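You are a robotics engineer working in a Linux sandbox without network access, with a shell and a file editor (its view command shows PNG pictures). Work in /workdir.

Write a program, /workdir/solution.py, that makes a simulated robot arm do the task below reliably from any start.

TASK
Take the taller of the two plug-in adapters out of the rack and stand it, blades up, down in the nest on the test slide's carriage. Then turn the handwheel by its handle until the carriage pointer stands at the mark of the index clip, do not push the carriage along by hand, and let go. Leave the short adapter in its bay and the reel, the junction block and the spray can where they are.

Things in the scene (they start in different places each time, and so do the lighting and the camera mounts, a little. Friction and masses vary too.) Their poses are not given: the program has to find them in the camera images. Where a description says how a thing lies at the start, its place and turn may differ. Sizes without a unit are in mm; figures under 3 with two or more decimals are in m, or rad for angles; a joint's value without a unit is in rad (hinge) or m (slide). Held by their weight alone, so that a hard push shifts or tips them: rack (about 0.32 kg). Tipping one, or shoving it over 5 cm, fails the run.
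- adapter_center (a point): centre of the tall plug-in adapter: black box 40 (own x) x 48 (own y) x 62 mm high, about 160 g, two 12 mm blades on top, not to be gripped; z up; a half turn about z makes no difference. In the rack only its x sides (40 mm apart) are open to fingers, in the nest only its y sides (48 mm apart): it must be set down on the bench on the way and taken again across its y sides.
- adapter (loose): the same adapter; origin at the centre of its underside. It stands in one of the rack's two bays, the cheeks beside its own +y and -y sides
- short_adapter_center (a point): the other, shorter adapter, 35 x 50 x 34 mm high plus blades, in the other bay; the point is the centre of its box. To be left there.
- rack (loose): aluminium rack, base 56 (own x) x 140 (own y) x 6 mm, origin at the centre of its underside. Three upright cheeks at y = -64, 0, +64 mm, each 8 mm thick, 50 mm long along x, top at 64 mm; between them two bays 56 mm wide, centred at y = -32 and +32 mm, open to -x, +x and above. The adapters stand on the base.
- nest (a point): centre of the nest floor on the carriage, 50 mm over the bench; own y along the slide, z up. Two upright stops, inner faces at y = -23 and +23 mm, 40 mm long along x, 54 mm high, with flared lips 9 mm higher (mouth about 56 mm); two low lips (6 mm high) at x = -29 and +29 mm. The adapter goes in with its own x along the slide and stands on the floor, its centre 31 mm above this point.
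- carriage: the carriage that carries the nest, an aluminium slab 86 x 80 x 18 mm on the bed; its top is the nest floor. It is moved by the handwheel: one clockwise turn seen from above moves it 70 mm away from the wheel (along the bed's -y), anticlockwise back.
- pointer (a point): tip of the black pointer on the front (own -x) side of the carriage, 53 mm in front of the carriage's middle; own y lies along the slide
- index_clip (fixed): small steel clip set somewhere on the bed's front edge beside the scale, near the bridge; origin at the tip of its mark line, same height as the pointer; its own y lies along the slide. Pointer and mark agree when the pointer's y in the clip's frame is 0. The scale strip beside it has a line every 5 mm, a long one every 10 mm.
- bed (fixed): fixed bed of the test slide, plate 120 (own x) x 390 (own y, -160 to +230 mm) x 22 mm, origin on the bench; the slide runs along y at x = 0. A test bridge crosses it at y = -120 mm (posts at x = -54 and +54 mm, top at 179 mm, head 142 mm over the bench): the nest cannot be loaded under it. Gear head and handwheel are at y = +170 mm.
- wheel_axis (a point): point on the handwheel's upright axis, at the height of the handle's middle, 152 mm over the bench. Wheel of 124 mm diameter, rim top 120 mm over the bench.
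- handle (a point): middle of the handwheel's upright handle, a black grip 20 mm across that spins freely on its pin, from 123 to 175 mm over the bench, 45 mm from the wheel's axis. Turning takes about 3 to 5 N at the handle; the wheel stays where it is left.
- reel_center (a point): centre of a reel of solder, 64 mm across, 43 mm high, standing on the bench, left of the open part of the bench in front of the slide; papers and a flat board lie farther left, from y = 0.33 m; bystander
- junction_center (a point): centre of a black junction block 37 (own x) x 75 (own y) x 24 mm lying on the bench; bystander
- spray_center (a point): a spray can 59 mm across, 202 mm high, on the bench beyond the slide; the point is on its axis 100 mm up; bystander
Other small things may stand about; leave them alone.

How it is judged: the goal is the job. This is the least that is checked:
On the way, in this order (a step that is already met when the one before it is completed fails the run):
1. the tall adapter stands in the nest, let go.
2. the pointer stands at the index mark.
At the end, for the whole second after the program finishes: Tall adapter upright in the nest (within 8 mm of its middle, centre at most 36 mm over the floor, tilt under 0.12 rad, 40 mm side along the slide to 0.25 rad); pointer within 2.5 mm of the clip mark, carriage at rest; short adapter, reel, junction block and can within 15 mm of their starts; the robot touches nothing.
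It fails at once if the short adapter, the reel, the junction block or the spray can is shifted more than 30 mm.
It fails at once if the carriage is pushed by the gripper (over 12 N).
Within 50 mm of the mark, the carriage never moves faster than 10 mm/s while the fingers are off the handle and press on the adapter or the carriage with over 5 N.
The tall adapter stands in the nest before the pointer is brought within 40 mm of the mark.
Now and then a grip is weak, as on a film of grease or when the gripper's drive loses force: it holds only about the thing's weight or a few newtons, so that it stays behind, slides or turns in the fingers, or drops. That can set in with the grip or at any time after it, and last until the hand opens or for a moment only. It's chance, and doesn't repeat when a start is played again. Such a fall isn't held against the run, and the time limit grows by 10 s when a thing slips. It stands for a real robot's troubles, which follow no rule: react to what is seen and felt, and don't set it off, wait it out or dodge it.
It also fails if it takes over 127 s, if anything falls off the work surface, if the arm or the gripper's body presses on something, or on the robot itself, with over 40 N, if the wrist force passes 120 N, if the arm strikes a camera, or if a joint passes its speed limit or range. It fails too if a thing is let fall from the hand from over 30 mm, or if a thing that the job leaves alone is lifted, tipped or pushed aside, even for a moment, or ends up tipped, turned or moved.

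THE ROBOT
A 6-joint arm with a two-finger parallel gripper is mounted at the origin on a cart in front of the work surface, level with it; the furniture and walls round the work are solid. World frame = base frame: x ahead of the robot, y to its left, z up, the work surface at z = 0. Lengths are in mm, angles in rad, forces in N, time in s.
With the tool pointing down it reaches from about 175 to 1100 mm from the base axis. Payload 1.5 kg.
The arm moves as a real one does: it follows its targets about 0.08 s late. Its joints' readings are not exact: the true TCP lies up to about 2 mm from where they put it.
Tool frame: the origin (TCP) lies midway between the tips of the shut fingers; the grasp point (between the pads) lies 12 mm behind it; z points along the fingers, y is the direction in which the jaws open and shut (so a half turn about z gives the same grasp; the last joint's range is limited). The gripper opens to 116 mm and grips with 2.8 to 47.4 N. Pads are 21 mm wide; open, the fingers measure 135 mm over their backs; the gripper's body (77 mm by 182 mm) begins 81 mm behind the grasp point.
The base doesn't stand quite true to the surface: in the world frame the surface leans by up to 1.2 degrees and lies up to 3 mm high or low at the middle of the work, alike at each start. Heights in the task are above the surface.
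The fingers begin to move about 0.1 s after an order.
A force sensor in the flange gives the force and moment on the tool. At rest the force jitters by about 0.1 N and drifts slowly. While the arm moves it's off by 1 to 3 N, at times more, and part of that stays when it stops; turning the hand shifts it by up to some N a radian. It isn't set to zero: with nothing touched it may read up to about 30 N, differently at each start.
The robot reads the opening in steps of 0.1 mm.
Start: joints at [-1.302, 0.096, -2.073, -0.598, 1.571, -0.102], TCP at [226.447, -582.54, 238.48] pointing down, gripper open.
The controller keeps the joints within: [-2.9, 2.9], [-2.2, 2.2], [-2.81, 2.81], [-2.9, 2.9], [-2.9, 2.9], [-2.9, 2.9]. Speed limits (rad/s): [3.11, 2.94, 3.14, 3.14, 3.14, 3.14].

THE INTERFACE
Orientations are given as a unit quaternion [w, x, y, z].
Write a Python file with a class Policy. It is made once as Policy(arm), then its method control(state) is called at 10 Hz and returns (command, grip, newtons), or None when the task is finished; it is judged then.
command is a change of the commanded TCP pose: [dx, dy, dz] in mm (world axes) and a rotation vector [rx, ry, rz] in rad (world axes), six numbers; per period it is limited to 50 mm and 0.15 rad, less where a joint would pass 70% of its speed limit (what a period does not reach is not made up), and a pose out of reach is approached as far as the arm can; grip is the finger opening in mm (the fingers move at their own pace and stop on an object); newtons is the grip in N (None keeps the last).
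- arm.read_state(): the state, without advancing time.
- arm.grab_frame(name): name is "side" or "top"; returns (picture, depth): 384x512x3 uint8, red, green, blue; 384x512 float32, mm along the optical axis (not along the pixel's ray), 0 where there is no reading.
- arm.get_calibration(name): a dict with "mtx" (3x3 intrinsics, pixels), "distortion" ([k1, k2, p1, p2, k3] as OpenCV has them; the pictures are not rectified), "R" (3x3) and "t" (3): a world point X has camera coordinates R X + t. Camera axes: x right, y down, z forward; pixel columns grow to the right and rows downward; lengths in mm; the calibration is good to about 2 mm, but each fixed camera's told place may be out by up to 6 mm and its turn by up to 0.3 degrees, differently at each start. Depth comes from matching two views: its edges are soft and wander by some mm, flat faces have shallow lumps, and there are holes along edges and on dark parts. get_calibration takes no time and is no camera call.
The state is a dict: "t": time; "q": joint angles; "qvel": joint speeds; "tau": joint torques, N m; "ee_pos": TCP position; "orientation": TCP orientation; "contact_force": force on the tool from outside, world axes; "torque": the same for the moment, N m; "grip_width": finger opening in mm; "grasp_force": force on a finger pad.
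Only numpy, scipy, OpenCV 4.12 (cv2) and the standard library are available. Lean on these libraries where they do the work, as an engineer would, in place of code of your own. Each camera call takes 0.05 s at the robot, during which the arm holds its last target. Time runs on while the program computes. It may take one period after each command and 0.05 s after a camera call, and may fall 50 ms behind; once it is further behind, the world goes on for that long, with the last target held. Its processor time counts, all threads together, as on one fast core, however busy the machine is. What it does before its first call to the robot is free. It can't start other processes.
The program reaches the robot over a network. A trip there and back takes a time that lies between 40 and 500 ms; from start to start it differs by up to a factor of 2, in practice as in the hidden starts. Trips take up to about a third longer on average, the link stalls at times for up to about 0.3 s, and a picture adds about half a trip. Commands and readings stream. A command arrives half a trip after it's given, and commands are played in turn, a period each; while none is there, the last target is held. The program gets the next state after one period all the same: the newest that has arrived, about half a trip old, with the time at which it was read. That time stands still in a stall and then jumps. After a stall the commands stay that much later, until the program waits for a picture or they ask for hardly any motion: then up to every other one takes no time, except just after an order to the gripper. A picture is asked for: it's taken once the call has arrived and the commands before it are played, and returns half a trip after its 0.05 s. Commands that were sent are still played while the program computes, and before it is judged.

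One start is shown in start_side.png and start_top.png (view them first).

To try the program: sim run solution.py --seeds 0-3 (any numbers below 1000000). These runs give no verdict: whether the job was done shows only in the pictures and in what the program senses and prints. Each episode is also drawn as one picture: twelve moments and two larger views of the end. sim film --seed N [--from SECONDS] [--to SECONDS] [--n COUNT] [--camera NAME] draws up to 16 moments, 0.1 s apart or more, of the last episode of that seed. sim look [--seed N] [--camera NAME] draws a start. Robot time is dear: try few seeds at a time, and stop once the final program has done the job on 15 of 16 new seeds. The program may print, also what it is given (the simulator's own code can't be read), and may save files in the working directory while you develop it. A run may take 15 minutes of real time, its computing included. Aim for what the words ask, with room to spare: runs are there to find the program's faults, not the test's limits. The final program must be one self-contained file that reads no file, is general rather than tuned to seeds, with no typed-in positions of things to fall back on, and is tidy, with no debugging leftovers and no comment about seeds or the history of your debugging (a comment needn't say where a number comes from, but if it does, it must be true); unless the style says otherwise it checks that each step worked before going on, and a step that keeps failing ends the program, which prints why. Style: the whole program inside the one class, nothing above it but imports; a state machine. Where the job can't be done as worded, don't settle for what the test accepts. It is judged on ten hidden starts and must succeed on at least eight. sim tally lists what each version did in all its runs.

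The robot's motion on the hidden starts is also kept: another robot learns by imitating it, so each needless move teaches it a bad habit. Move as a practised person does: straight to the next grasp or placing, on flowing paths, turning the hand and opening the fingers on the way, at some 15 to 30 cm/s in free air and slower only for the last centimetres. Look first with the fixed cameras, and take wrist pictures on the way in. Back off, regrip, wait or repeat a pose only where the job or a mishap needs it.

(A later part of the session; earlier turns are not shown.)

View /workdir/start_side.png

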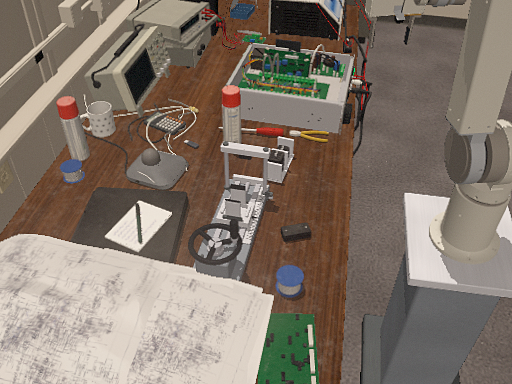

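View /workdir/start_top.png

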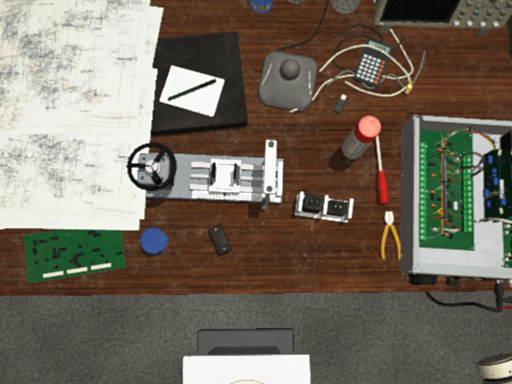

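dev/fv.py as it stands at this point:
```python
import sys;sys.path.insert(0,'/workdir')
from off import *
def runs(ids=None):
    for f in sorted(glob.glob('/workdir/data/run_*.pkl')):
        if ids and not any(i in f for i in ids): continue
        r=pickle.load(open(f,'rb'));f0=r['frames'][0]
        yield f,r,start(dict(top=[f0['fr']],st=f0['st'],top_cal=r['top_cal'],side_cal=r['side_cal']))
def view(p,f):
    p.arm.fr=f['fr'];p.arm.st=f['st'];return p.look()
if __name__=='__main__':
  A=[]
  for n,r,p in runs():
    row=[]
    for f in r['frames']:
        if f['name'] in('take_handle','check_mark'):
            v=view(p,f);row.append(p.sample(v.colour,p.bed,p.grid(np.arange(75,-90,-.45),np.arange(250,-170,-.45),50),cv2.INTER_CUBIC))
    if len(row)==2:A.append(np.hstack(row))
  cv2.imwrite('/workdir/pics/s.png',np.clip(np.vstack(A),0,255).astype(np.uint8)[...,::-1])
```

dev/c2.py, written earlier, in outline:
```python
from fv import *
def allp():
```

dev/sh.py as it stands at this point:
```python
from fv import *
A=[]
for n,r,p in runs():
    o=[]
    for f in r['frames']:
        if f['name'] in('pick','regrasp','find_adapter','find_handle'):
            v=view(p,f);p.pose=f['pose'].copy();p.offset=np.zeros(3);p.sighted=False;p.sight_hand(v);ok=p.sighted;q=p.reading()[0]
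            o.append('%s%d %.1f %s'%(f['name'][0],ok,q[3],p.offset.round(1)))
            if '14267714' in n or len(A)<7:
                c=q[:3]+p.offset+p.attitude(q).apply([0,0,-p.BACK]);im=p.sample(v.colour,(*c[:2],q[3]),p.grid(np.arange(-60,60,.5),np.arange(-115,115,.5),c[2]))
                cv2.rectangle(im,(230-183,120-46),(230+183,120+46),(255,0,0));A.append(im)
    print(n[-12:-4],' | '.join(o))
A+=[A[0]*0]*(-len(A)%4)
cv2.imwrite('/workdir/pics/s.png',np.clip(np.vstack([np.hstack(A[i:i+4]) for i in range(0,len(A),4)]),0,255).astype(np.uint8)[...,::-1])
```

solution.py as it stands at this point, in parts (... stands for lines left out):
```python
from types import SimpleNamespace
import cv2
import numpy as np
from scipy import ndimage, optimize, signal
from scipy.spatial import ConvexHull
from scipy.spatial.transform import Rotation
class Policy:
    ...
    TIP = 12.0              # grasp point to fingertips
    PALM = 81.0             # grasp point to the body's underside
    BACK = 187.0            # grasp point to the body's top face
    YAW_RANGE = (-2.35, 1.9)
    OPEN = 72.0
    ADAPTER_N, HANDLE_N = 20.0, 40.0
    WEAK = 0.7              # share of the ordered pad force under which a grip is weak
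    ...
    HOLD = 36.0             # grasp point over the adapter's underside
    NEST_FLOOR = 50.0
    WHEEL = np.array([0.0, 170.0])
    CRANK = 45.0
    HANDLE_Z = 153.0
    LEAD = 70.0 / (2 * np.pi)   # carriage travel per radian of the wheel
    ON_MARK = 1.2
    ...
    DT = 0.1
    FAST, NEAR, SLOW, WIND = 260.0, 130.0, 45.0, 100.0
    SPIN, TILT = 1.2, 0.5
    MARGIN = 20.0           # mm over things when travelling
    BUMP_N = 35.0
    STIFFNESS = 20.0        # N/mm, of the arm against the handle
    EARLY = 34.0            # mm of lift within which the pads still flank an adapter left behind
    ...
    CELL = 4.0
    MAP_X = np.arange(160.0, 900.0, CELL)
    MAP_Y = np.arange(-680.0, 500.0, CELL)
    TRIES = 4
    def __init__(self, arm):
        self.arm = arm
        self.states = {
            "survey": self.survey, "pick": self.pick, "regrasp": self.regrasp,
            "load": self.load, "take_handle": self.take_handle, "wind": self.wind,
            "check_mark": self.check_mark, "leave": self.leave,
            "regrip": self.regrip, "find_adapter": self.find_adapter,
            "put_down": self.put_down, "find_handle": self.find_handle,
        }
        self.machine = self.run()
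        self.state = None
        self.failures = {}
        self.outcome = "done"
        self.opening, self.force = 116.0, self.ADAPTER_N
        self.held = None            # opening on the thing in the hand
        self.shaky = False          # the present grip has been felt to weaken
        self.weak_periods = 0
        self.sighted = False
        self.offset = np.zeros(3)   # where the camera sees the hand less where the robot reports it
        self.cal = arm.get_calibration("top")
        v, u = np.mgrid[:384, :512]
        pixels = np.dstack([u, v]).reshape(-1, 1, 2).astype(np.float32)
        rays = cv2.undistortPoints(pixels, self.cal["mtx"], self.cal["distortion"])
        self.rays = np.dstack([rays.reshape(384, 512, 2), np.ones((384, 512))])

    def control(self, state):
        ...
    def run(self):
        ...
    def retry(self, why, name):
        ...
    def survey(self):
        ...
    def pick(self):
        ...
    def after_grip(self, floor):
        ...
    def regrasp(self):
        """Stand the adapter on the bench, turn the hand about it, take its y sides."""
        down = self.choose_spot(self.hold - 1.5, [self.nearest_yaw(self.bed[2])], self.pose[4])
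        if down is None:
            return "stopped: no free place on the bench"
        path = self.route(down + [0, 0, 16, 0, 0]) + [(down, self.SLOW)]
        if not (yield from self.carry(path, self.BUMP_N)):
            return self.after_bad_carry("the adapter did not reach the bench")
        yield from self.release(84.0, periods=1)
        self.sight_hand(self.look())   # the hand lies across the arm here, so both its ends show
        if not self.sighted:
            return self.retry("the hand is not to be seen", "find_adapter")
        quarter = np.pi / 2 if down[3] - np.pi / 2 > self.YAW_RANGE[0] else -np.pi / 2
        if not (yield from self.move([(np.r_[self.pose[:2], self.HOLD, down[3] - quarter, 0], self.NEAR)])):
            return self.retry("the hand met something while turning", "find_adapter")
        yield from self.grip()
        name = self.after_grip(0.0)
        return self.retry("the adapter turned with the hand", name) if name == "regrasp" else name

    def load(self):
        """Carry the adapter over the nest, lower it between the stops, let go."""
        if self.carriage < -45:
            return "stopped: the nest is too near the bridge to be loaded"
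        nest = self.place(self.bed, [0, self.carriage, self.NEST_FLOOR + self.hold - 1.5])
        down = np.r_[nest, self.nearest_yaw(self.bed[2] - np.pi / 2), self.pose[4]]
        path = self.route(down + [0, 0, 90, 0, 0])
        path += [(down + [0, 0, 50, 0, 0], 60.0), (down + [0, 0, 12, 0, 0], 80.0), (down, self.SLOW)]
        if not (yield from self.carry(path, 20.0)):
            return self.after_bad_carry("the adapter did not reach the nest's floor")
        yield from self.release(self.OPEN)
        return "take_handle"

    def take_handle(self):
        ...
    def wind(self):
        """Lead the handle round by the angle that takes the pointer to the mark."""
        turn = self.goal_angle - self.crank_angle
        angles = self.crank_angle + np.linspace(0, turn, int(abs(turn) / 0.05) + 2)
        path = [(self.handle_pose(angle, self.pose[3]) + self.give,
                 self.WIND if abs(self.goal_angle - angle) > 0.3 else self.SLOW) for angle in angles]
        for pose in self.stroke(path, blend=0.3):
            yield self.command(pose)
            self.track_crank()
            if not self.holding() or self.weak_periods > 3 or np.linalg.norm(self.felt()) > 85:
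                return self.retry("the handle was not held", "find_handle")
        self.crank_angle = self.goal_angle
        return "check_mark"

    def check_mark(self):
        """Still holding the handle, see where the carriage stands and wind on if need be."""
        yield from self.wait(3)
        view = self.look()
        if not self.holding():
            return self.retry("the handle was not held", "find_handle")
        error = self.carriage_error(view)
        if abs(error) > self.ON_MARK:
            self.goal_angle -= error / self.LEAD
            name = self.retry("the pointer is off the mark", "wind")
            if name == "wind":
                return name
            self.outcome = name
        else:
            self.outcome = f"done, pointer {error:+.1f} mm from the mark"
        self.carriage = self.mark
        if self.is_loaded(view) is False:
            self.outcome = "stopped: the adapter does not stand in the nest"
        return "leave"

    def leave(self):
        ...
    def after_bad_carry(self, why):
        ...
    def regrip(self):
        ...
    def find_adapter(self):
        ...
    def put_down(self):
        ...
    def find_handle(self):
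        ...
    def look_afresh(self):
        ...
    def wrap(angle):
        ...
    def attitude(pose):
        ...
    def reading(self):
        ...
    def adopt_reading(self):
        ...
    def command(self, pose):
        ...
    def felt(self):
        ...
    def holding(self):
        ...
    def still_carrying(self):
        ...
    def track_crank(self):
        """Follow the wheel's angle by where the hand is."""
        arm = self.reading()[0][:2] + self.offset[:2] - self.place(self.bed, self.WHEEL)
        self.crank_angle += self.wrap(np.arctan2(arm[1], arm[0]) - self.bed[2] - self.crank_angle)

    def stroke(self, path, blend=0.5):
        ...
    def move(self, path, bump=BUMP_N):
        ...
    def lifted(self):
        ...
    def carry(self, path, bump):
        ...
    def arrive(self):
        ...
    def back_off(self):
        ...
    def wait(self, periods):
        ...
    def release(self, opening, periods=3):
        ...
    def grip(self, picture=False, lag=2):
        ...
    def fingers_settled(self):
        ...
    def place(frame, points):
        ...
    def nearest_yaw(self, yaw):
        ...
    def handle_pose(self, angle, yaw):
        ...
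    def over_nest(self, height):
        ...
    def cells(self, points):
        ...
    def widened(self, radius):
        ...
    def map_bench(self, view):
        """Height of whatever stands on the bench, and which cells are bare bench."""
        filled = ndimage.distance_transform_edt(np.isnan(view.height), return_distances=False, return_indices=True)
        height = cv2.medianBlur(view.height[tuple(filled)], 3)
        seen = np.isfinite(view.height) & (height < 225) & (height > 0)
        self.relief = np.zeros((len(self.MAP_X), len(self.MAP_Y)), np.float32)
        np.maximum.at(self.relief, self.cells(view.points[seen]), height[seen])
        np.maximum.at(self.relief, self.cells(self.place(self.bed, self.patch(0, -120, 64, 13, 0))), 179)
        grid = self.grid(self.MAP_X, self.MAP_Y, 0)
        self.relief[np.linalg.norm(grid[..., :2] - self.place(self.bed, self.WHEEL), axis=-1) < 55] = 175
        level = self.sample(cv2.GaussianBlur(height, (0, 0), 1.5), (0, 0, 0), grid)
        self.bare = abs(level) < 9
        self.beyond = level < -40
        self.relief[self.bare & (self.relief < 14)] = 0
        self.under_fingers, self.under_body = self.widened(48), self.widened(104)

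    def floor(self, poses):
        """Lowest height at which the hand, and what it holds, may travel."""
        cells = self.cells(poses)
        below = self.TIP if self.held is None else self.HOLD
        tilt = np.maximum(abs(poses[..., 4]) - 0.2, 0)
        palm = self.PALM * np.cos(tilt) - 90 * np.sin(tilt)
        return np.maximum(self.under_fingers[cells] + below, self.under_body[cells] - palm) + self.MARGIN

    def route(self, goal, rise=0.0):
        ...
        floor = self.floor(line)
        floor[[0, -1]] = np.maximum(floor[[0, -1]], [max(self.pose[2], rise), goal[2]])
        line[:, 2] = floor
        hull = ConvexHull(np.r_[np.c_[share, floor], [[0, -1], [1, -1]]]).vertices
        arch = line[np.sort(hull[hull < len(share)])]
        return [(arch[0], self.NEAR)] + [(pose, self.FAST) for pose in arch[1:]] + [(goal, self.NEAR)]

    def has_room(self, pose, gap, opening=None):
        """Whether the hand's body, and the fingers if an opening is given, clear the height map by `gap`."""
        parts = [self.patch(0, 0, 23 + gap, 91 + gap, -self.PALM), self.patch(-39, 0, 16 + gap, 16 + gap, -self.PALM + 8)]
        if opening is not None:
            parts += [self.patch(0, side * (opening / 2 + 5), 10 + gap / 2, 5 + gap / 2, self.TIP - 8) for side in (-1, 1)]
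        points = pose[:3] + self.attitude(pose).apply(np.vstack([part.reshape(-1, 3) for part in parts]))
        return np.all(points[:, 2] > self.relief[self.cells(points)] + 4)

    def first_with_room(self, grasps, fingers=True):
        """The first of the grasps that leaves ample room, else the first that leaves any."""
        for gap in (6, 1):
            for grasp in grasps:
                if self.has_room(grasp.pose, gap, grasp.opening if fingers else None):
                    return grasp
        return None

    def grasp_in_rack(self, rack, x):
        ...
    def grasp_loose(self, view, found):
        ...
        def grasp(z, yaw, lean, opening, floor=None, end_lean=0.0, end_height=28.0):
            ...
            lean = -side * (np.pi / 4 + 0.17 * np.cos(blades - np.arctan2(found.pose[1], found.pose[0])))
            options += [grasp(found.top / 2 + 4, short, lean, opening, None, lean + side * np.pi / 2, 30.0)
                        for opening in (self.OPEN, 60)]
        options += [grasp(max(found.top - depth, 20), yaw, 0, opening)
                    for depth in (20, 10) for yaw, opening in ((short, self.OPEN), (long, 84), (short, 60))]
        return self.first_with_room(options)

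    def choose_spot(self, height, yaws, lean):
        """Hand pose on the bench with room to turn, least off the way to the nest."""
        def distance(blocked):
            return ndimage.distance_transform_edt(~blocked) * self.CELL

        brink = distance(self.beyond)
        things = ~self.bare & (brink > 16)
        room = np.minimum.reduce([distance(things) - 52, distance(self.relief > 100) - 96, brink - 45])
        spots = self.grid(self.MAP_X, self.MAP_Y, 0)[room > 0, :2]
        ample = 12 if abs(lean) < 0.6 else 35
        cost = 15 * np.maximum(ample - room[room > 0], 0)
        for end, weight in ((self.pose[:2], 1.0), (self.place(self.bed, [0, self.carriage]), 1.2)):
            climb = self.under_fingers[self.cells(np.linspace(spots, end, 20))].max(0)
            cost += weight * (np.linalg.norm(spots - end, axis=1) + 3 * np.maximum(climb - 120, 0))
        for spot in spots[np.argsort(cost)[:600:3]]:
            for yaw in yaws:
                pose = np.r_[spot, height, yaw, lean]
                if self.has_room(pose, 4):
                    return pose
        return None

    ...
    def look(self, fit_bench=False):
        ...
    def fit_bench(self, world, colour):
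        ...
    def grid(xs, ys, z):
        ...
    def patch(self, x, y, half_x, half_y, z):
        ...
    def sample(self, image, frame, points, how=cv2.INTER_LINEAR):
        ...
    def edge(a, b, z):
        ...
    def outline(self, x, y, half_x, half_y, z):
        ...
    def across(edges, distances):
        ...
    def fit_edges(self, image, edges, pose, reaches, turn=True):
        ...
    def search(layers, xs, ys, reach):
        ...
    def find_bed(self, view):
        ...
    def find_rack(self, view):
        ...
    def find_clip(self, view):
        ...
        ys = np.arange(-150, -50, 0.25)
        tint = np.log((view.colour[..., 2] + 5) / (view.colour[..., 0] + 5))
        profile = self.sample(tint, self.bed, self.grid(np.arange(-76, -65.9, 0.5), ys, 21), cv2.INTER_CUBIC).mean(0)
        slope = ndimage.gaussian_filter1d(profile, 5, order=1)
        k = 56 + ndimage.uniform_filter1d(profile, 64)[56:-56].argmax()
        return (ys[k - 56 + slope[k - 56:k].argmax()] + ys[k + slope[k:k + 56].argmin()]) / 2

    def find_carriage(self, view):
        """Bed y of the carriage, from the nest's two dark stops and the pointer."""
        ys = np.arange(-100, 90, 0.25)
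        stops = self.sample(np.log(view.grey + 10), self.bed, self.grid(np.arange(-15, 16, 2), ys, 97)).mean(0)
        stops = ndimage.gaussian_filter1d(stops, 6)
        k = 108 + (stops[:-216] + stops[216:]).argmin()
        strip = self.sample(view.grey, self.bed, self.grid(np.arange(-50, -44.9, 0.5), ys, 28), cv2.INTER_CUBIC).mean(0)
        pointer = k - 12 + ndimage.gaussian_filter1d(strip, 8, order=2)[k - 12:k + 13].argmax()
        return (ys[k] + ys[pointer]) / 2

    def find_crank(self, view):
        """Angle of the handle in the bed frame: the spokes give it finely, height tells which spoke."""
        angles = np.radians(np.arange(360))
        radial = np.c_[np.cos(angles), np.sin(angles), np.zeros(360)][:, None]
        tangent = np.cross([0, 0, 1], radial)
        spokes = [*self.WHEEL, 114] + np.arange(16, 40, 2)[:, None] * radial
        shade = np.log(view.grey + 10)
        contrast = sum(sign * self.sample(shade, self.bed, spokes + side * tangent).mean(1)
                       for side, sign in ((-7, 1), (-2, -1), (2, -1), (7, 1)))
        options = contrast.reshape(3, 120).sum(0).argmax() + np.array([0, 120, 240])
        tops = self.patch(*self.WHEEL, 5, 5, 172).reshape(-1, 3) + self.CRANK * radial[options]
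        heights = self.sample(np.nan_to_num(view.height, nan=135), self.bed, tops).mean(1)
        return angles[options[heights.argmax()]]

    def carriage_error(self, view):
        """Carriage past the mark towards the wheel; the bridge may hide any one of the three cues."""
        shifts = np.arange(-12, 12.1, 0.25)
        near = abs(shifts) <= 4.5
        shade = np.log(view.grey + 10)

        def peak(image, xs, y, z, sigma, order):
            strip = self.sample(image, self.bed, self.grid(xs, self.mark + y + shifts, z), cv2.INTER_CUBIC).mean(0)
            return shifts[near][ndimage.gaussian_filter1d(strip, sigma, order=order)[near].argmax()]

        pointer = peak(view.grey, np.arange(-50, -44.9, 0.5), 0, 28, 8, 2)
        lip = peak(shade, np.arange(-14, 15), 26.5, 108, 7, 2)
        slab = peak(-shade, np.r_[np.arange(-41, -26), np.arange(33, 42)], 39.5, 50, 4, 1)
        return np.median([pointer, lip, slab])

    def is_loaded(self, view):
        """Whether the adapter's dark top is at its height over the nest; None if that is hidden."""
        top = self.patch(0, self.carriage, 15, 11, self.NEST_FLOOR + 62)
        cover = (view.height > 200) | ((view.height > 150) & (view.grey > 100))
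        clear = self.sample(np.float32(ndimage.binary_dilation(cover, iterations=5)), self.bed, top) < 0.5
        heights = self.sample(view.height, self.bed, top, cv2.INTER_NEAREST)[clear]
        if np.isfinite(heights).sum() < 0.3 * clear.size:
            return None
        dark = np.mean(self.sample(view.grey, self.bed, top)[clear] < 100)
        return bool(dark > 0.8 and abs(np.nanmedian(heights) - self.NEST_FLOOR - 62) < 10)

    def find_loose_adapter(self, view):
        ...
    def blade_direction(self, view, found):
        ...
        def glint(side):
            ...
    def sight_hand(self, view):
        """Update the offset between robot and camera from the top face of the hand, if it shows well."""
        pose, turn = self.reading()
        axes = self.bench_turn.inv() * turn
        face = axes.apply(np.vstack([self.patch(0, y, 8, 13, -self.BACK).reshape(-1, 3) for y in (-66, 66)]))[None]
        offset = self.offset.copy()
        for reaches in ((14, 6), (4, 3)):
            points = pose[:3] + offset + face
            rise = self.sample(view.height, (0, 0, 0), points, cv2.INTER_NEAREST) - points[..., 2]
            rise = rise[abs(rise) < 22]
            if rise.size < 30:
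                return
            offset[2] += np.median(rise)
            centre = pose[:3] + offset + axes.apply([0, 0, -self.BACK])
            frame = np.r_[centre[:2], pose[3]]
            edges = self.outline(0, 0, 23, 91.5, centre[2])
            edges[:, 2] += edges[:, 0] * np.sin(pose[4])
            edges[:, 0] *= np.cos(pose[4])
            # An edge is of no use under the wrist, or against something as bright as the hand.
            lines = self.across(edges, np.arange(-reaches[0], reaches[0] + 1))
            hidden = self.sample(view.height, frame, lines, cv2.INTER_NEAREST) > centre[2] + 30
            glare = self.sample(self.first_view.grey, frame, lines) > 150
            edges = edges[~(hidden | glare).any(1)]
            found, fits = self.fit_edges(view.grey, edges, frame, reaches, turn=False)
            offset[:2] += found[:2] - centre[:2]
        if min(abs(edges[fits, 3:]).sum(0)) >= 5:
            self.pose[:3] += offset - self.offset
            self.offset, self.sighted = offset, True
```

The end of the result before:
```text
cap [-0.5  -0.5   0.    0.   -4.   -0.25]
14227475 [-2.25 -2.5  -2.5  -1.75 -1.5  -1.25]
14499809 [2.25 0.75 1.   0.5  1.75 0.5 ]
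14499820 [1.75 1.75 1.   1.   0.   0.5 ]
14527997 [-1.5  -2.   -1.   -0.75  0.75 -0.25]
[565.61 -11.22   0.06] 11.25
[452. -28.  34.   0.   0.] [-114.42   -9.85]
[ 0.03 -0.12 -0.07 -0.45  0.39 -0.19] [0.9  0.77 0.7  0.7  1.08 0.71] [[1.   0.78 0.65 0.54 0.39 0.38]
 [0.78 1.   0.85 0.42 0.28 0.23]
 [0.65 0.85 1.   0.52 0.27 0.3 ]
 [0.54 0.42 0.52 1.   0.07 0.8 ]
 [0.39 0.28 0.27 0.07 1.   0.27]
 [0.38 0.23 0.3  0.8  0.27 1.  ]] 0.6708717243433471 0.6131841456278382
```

```bash
cd /workdir/dev; cat > nest.py <<'E'
from fv import *
A=[];B=[]
for n,r,p in runs(sys.argv[1:]):
    for f in r['frames']:
        if f['name']=='take_handle':
            v=view(p,f);im=p.sample(v.colour,p.bed,p.grid(np.arange(45,-45,-.3),p.carriage+np.arange(45,-45,-.3),112),cv2.INTER_CUBIC)
            E=np.vstack([p.edge((24,12),(24,-12),110),p.edge((-24,-12),(-24,12),52)])
            fr=np.r_[p.place(p.bed,[0,p.carriage]),p.bed[2]];ds=np.arange(-6,6.1,.25);o=[]
            for e in (E[:10],E[10:]):
                pr=p.sample(v.grey,fr,p.across(e,ds),cv2.INTER_CUBIC).mean(0);o.append(ds[ndi.gaussian_filter1d(pr,3,order=1).argmax()]*e[0,3])
            t=[l for l in r['log'] if l[0]=='wind'];t0=[l for l in r['log'] if l[0]=='take_handle'][12][1]['contact_force']
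            print(n[-12:-4],np.array(o),'crank %.0f'%np.degrees(p.crank_angle),t[2][1]['contact_force']-t0 if t else '')
            cv2.rectangle(im,(150-67,150-80),(150+67,150+80),(255,0,0));A.append(im);break
        if f['name']=='regrasp' and '14530661' in n:
            v=view(p,f);q=p.reading()[0];c=q[:3]+f['offset']+[0,0,187]
            for w in(v,p.first_view):B.append(p.sample(w.colour,(*c[:2],q[3]),p.grid(np.arange(120,-120,-.8),np.arange(120,-120,-.8),c[2])))
A+=B;A+=[A[0]*0]*(-len(A)%6)
cv2.imwrite('/workdir/pics/s.png',np.clip(np.vstack([np.hstack(A[i:i+6]) for i in range(0,len(A),6)]),0,255).astype(np.uint8)[...,::-1])
E
python3 nest.py
```

View /workdir/pics/s.png

```text
13712046 [0.25 2.5 ] crank 267 [-3.58  0.49  5.16]
13825916 [1.25 3.  ] crank 312 [ 0.94 -0.82 -1.57]
13825933 [2.   2.25] crank 211 [-4.02 -2.51  3.6 ]
13825936 [0.75 1.75] crank 202 [-9.95 -5.72 15.85]
14181144 [0.5 2.5] crank 351 [-15.39  -2.75  18.11]
14181160 [1.25 1.  ] crank 195 [-28.16  -3.57  21.48]
14227475 [0.   1.75] crank 279 [ 0.57  1.46 -0.84]
14267714 [2.   2.25] crank 232 
14499809 [ 0.25 -4.5 ] crank 190 [-9.51  0.84  6.22]
14499810 [2.   2.25] crank 243 [-1.98  1.05  0.84]
14499820 [0.5 1.5] crank 325 [ 1.42 -0.43 -1.03]
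14499838 [-1.75 -0.5 ] crank 216 [-0.1   1.66 -0.42]
14526649 [0.75 0.5 ] crank 271 [-2.09 -0.16  0.86]
14527997 [-1.  1.] crank 221 [ 1.83  1.79 -3.53]
14530661 [-0.25  0.25] crank 320 [ 2.   -0.87 -0.39]
```

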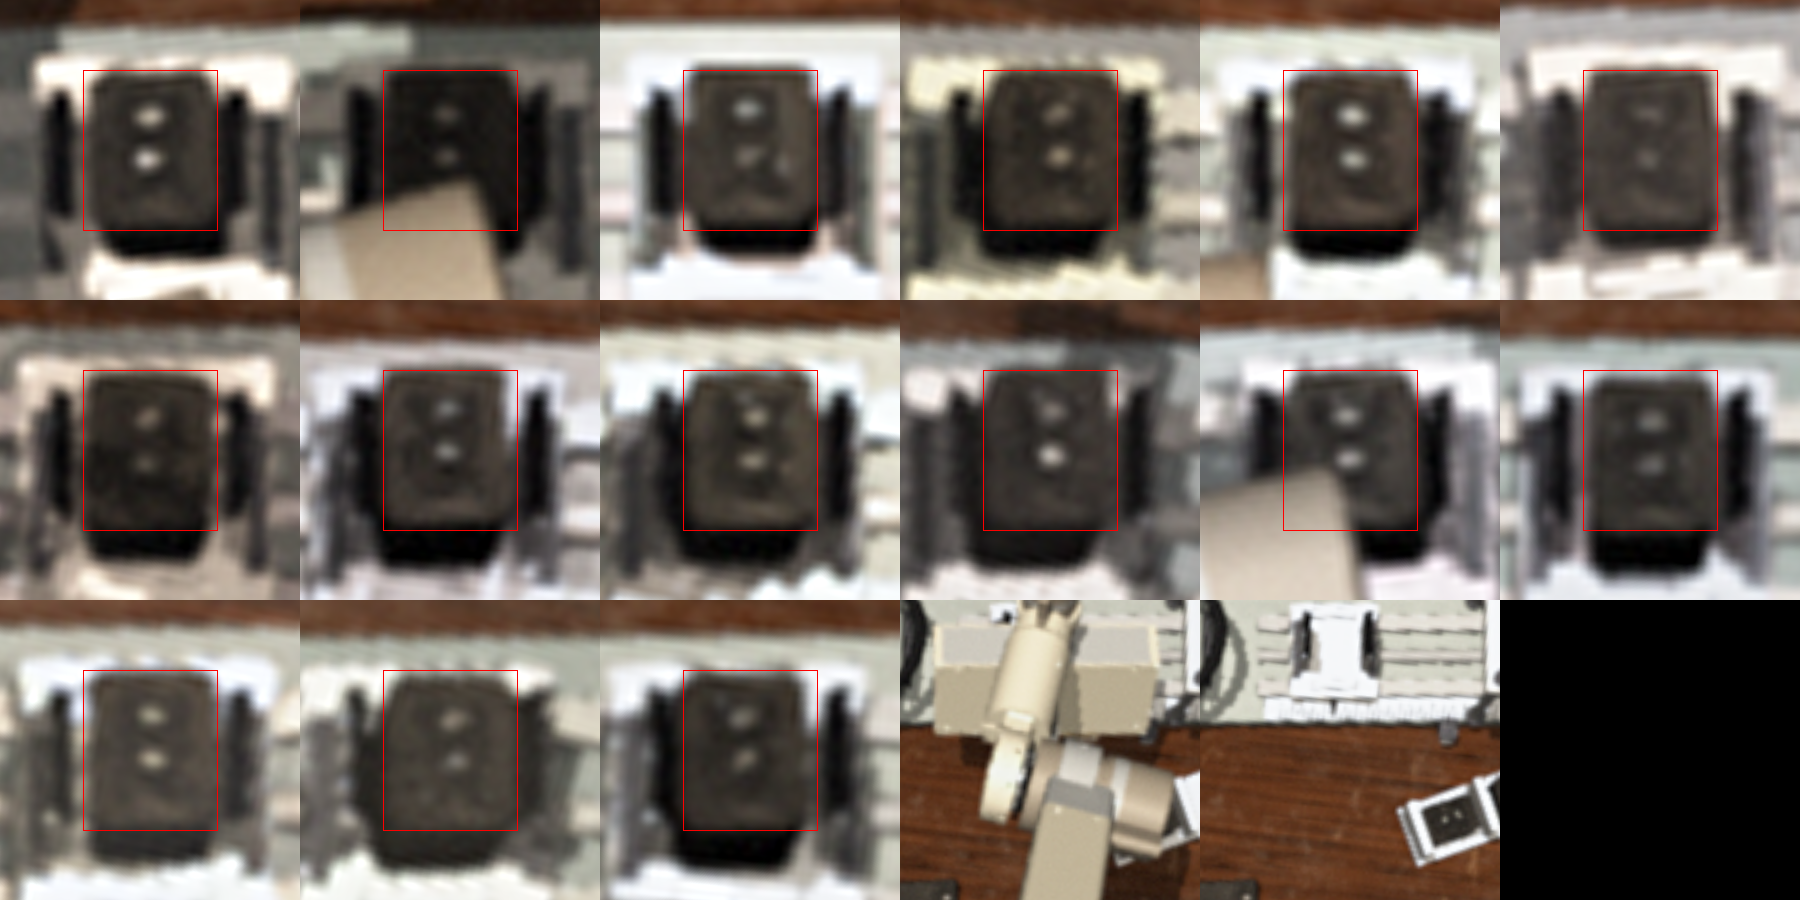

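```bash
cd /workdir; python3 - <<'E'
s=open('solution.py').read()
def rep(a,b):
    global s
    assert s.count(a)==1,(s.count(a),a)
    s=s.replace(a,b)
a=s.index("    def has_room");b=s.index("    def first_with_room")
s=s[:a]+'''    def has_room(self, pose, gap, opening=None):
        """Whether the hand's body, and the fingers if an opening is given, clear the height map by `gap`."""
        parts = [self.patch(0, 0, 23 + gap, 91 + gap, -z) for z in np.linspace(self.PALM, self.BACK, 6 if pose[4] else 1)]
        parts.append(self.patch(-39, 0, 16 + gap, 16 + gap, 8 - self.PALM))   # bracket on the body's side
        if opening is not None:
            parts += [self.patch(0, side * (opening / 2 + 5), 10 + gap / 2, 5 + gap / 2, self.TIP - 8)
                      for side in (-1, 1)]
        points = pose[:3] + self.attitude(pose).apply(np.vstack([part.reshape(-1, 3) for part in parts]))
        return np.all(points[:, 2] > self.relief[self.cells(points)] + 4)

'''+s[b:]
rep('''    def choose_spot(self, height, yaws, lean):
        """Hand pose on the bench with room to turn, least off the way to the nest."""''','''    def choose_spot(self, height, yaws, lean, turn=0.0):
        """Hand pose on the bench least off the way to the nest, with room to turn upright by `turn`."""''')
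rep('''        for spot in spots[np.argsort(cost)[:600:3]]:
            for yaw in yaws:
                pose = np.r_[spot, height, yaw, lean]
                if self.has_room(pose, 4):
                    return pose
        return None
''','''        while np.isfinite(cost).any():
            spot = spots[cost.argmin()]
            for yaw in yaws:
                sweep = np.linspace([*spot, height, yaw, lean], [*spot, height, yaw + turn, 0], 12 if turn else 1)
                if all(self.has_room(pose, 6) for pose in sweep):
                    return sweep[0]
            cost[np.linalg.norm(spots - spot, axis=1) < 14] = np.inf
        return None
''')
rep('''        down = self.choose_spot(self.hold - 1.5, [self.nearest_yaw(self.bed[2])], self.pose[4])
''','''        yaw = self.nearest_yaw(self.bed[2])
        down = self.choose_spot(self.hold - 1.5, [yaw], self.pose[4], turn=-np.pi / 2)
''')
rep('''        quarter = np.pi / 2 if down[3] - np.pi / 2 > self.YAW_RANGE[0] else -np.pi / 2
''','')
rep("down[3] - quarter, 0]","yaw - np.pi / 2, 0]")
rep("self.under_fingers, self.under_body = self.widened(48), self.widened(104)","self.under_fingers, self.under_body, self.under_leaning_body = map(self.widened, (48, 104, 170))")
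rep('''        tilt = np.maximum(abs(poses[..., 4]) - 0.2, 0)
        palm = self.PALM * np.cos(tilt) - 90 * np.sin(tilt)
        return np.maximum(self.under_fingers[cells] + below, self.under_body[cells] - palm) + self.MARGIN
''','''        lean = abs(poses[..., 4])
        palm = self.PALM * np.cos(lean) - 55 * np.sin(lean)
        body = np.where(lean > 0.1, self.under_leaning_body[cells], self.under_body[cells])
        return np.maximum(self.under_fingers[cells] + below, body - palm) + self.MARGIN
''')
rep('''        turn = self.goal_angle - self.crank_angle
        angles''','''        turn = self.goal_angle - self.crank_angle
        turn += np.sign(turn) * self.DRAG / self.CRANK
        angles''')
rep("abs(self.goal_angle - angle) > 0.3","abs(angles[-1] - angle) > 0.3")
rep("    EARLY =","    DRAG = 2.5              # mm by which the arm stops short when it leads the handle\n    EARLY =")
rep('''        self.crank_angle = self.goal_angle
        return "check_mark"''','''        return "check_mark"''')
rep('''        error = self.carriage_error(view)
        if abs(error) > self.ON_MARK:
            self.goal_angle -= error / self.LEAD
''','''        self.track_crank()
        error = self.carriage_error(view)
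        if abs(error) > self.ON_MARK:
            self.goal_angle = self.crank_angle - error / self.LEAD
''')
rep("arm = self.reading()[0][:2] + self.offset[:2] - self.place","arm = self.reading()[0][:2] + self.offset[:2] - self.give[:2] - self.place")
a=s.index("    def find_carriage");b=s.index("    def find_crank")
s=s[:a]+'''    def contrast(self, image, xs, ys, z, width, order):
        """Derivative along the slide of the image averaged over `xs`: order 1 shows edges, 2 dark lines."""
        strip = self.sample(image, self.bed, self.grid(xs, ys, z), cv2.INTER_CUBIC).mean(0)
        return ndimage.gaussian_filter1d(strip, width / (ys[1] - ys[0]), order=order)

    def carriage_cues(self, view, guess):
        """The carriage's shift from `guess` by its pointer, its slab's end and the foot of a stop."""
        shifts = np.arange(-12, 12.1, 0.25)
        near = abs(shifts) <= 4.5
        shade = np.log(view.grey + 10)
        cues = [self.contrast(view.grey, np.arange(-50, -44.9, 0.5), guess + shifts, 28, 2, 2),
                -self.contrast(shade, np.r_[-41:-26, 33:42], guess + 39.6 + shifts, 50, 1, 1),
                self.contrast(shade, np.arange(-18, 19), guess + 36.7 + shifts, 52, 1, 1)]
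        return [shifts[near][cue[near].argmax()] for cue in cues]

    def find_carriage(self, view):
        """Bed y of the empty carriage: the nest's two dark stops, averaged with pointer and slab."""
        ys = np.arange(-100, 90, 0.25)
        shade = self.contrast(np.log(view.grey + 10), np.arange(-15, 16, 2), ys, 97, 1.5, 0)
        stops = ys[(np.interp(ys - 27, ys, shade) + np.interp(ys + 27, ys, shade)).argmin()]
        shifts = np.array([0, *self.carriage_cues(view, stops)[:2]])
        return stops + shifts[abs(shifts - np.median(shifts)) < 2].mean()

    def carriage_error(self, view):
        """How far the carriage is short of the mark: the median of two things seen and the turns made."""
        pointer, slab, foot = self.carriage_cues(view, self.mark)
        behind_post = self.mark < -108
        return np.median([foot if behind_post else pointer, slab, (self.crank_angle - self.goal_angle) * self.LEAD])

'''+s[b:]
a=s.index("    def carriage_error(self, view):\n        \"\"\"Carriage past");b=s.index("    def is_loaded")
s=s[:a]+s[b:]
rep("        if min(abs(edges[fits, 3:]).sum(0)) >= 5:","        self.support = abs(edges[fits, 3:]).sum(0)\n        if min(abs(edges[fits, 3:]).sum(0)) >= 5:")
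open('solution.py','w').write(s)
E
cd dev; sed -i "s/p.offset.round(1)))/str(p.offset.round(1))+str(p.support.astype(int))+'%.1f'%q[4]))/; s/p.sighted=False;/p.sighted=False;p.support=np.zeros(2);/; s/in('pick','regrasp','find_adapter','find_handle')/in('pick','regrasp')/" sh.py; python3 sh.py
cat > c3.py <<'E'
from c2 import *
ph=[]
for n,p in allp():
    g=p.grasp.pose.copy();lean=g[4]
    X=p.place(p.bed,p.patch(0,-120,64,13,0)).reshape(-1,3)[:,:2];Q=p.place((0,0,-g[3]),X-g[:2])
    d=np.hypot(np.maximum(abs(Q[:,0])-23,0),np.maximum(abs(Q[:,1])-91.5,0)).min()
    p.pose=g;t=time.process_time();s=p.choose_spot(34.5,[p.bed[2]],lean,-np.pi/2);t=time.process_time()-t
    p.held=40;r=p.route(s+[0,0,16,0,0]);p.pose=np.r_[s[:3],s[3]-np.pi/2,0];r2=p.route(np.r_[p.place(p.bed,[0,p.carriage,175]),p.pose[3:]])
    ph.append((p.carriage-p.crank_angle*p.LEAD+35)%70-35)
    print(n,'ph %.1f clear %.0f lean %.2f'%(ph[-1],d,lean),p.place((0,0,-p.bed[2]),s[:2]-p.bed[:2]).round(),'%.2f'%t,max(q[2] for q,_ in r).round(),max(q[2] for q,_ in r2).round())
print(np.mean(ph),np.std(ph))
E
python3 c3.py
```

```text
13712046 p1 -1.8 [ 3.5 -0.2  5.6][61 28]0.0 | r1 -1.7 [ 4.4 -0.5  2.4][33  5]0.0
13825916 p1 -1.5 [4.9 0.7 7. ][70 30]0.0 | r1 -1.6 [5.3 0.6 5.4][39 12]0.0
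13825933 p1 -1.9 [-4.3 -0.1 -7.6][67 22]0.0 | r0 -1.6 [0. 0. 0.][19  0]0.0
13825934 p1 -1.7 [ 0.6 -4.1  0.9][61 22]0.0 | r1 -1.4 [ 1.3  0.6 -0.6][5 6]0.0
13825936 p1 -1.7 [-2.6  5.6 -2.5][71 27]0.0 | r1 -1.3 [-2.5  6.2 -2.9][43 22]0.0
14181144 p1 -1.1 [-2.6 -2.8 -0.1][79 18]-0.0 | r1 -1.4 [-0.2 -2.7 -0.5][67 27]0.0
14181160 p1 -1.8 [4.7 3.9 6.3][68 27]0.0 | r1 -1.6 [4.7 4.9 7. ][73 17]0.0
14227475 p1 -1.6 [ 0.8 -3.4  7.3][53 26]0.0 | p1 -1.6 [ 0.5 -2.7  3.1][52 29]0.0 | r1 -1.4 [ 1.1 -2.7  6.2][36 22]0.0 | p1 -1.4 [ 1.1 -3.5  6.7][38 23]0.0
14267714 p1 -1.5 [-4.7  8.3 -0.3][69 30]0.0 | p0 -0.9 [0. 0. 0.][0 0]-0.8 | p1 0.8 [-1.2  4.   4.9][53 12]0.0
14317891 p1 -1.4 [-2.6 -1.1 -0.8][64 28]-0.5
14499809 p1 -1.4 [6.6 1.5 2. ][59 22]0.4 | r1 0.1 [7.2 1.5 2.7][93 30]0.4
14499810 p1 -1.6 [-2.8 -4.8 -8.6][70 25]0.0 | r1 0.3 [ -1.4  -3.8 -11.9][53 27]0.0
14499820 p1 -1.6 [-0.2  0.4 -0.4][62 24]0.0 | r1 -0.0 [ 2.4  0.8 -1.8][88 29]0.0
14499838 p1 -1.1 [-0.2 10.7  5.6][76 16]0.0 | r1 0.0 [2.7 9.6 7.4][74 30]0.0
14526649 p1 -1.7 [-1.9 -6.5 -2.9][71 22]0.0 | r1 0.2 [-1.3 -5.6 -4.1][89 30]0.0
14527997 p1 -1.5 [-4.2  0.9  6. ][65 27]0.0 | r1 0.3 [-0.5  0.2  9.9][42 28]0.0
14528552 p1 -1.3 [-2.6 -3.9 -1.6][61 27]-0.5
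14530661 p1 -1.1 [ 8.1 -0.9 -3. ][64 15]-0.5 | r0 0.1 [0. 0. 0.][1 3]-0.5
cap ph 20.6 clear 77 lean 0.00 [-128.  -20.] 0.01 127.0 175.0
cap ph 20.2 clear 73 lean 0.00 [-122.    4.] 0.01 130.0 175.0
cap ph 19.8 clear 87 lean 0.00 [-126.   32.] 0.01 124.0 175.0
cap ph 19.5 clear 229 lean 0.00 [-121.  -12.] 0.01 126.0 175.0
cap ph 19.7 clear 104 lean 0.00 [-133.  -24.] 0.01 130.0 175.0
cap ph 19.3 clear 40 lean 0.00 [-122.  -13.] 0.01 125.0 175.0
cap ph 19.5 clear 91 lean 0.00 [-127.  -18.] 0.01 128.0 175.0
cap ph 19.7 clear 54 lean 0.00 [-139.   76.] 0.01 127.0 175.0
cap ph 19.3 clear 14 lean 0.00 [-114.   56.] 0.01 129.0 175.0
cap ph 20.0 clear 16 lean 0.00 [-229.  -60.] 0.01 129.0 175.0
cap ph 20.3 clear 40 lean 0.00 [-130.   35.] 0.01 127.0 175.0
cap ph 19.4 clear 8 lean 0.00 [-111.   25.] 0.01 131.0 175.0
cap ph 19.9 clear 28 lean 0.00 [-129.   29.] 0.01 131.0 175.0
cap ph 19.7 clear 116 lean 0.00 [-171. -100.] 0.01 131.0 175.0
cap ph 20.3 clear 103 lean 0.00 [-171.  -94.] 0.01 129.0 175.0
cap ph 20.1 clear 7 lean -0.20 [-126.  -16.] 0.01 131.0 175.0
cap ph 19.1 clear 33 lean 0.00 [-138.   57.] 0.01 128.0 175.0
cap ph 19.9 clear 217 lean 0.00 [-118.   17.] 0.01 132.0 175.0
cap ph 20.2 clear 97 lean 0.00 [-172. -127.] 0.01 129.0 175.0
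cap ph 19.7 clear 121 lean 0.00 [-141.  -29.] 0.01 129.0 175.0
14181144 ph 19.4 clear 15 lean 0.00 [-197.  -30.] 0.01 131.0 175.0
14181160 ph 20.5 clear 123 lean 0.00 [ -23. -246.] 0.01 130.0 235.0
14227475 ph 17.8 clear 110 lean 0.00 [-174. -128.] 0.01 131.0 235.0
14267714 ph 19.7 clear 12 lean 0.00 [-119.   -3.] 0.01 131.0 175.0
14317891 ph 19.2 clear 0 lean -0.50 [-126.   18.] 0.02 154.0 175.0
14499809 ph 21.1 clear 0 lean 0.35 [-121.   -5.] 0.01 142.0 175.0
14499810 ph 20.9 clear 141 lean 0.00 [-121.  -12.] 0.01 133.0 175.0
14499820 ph 21.5 clear 73 lean 0.00 [-125.  -15.] 0.01 129.0 175.0
14499838 ph 19.8 clear 11 lean 0.00 [-242.  -82.] 0.01 129.0 175.0
14526649 ph 20.1 clear 33 lean 0.00 [-125.   22.] 0.01 129.0 175.0
14527997 ph 18.6 clear 93 lean 0.00 [-122.   45.] 0.01 129.0 175.0
14528552 ph 19.2 clear 0 lean -0.50 [-178.  126.] 0.02 154.0 175.0
14530661 ph 19.9 clear 0 lean -0.50 [-137.   11.] 0.02 179.0 175.0
19.81649831649832 0.6847962562314471
```

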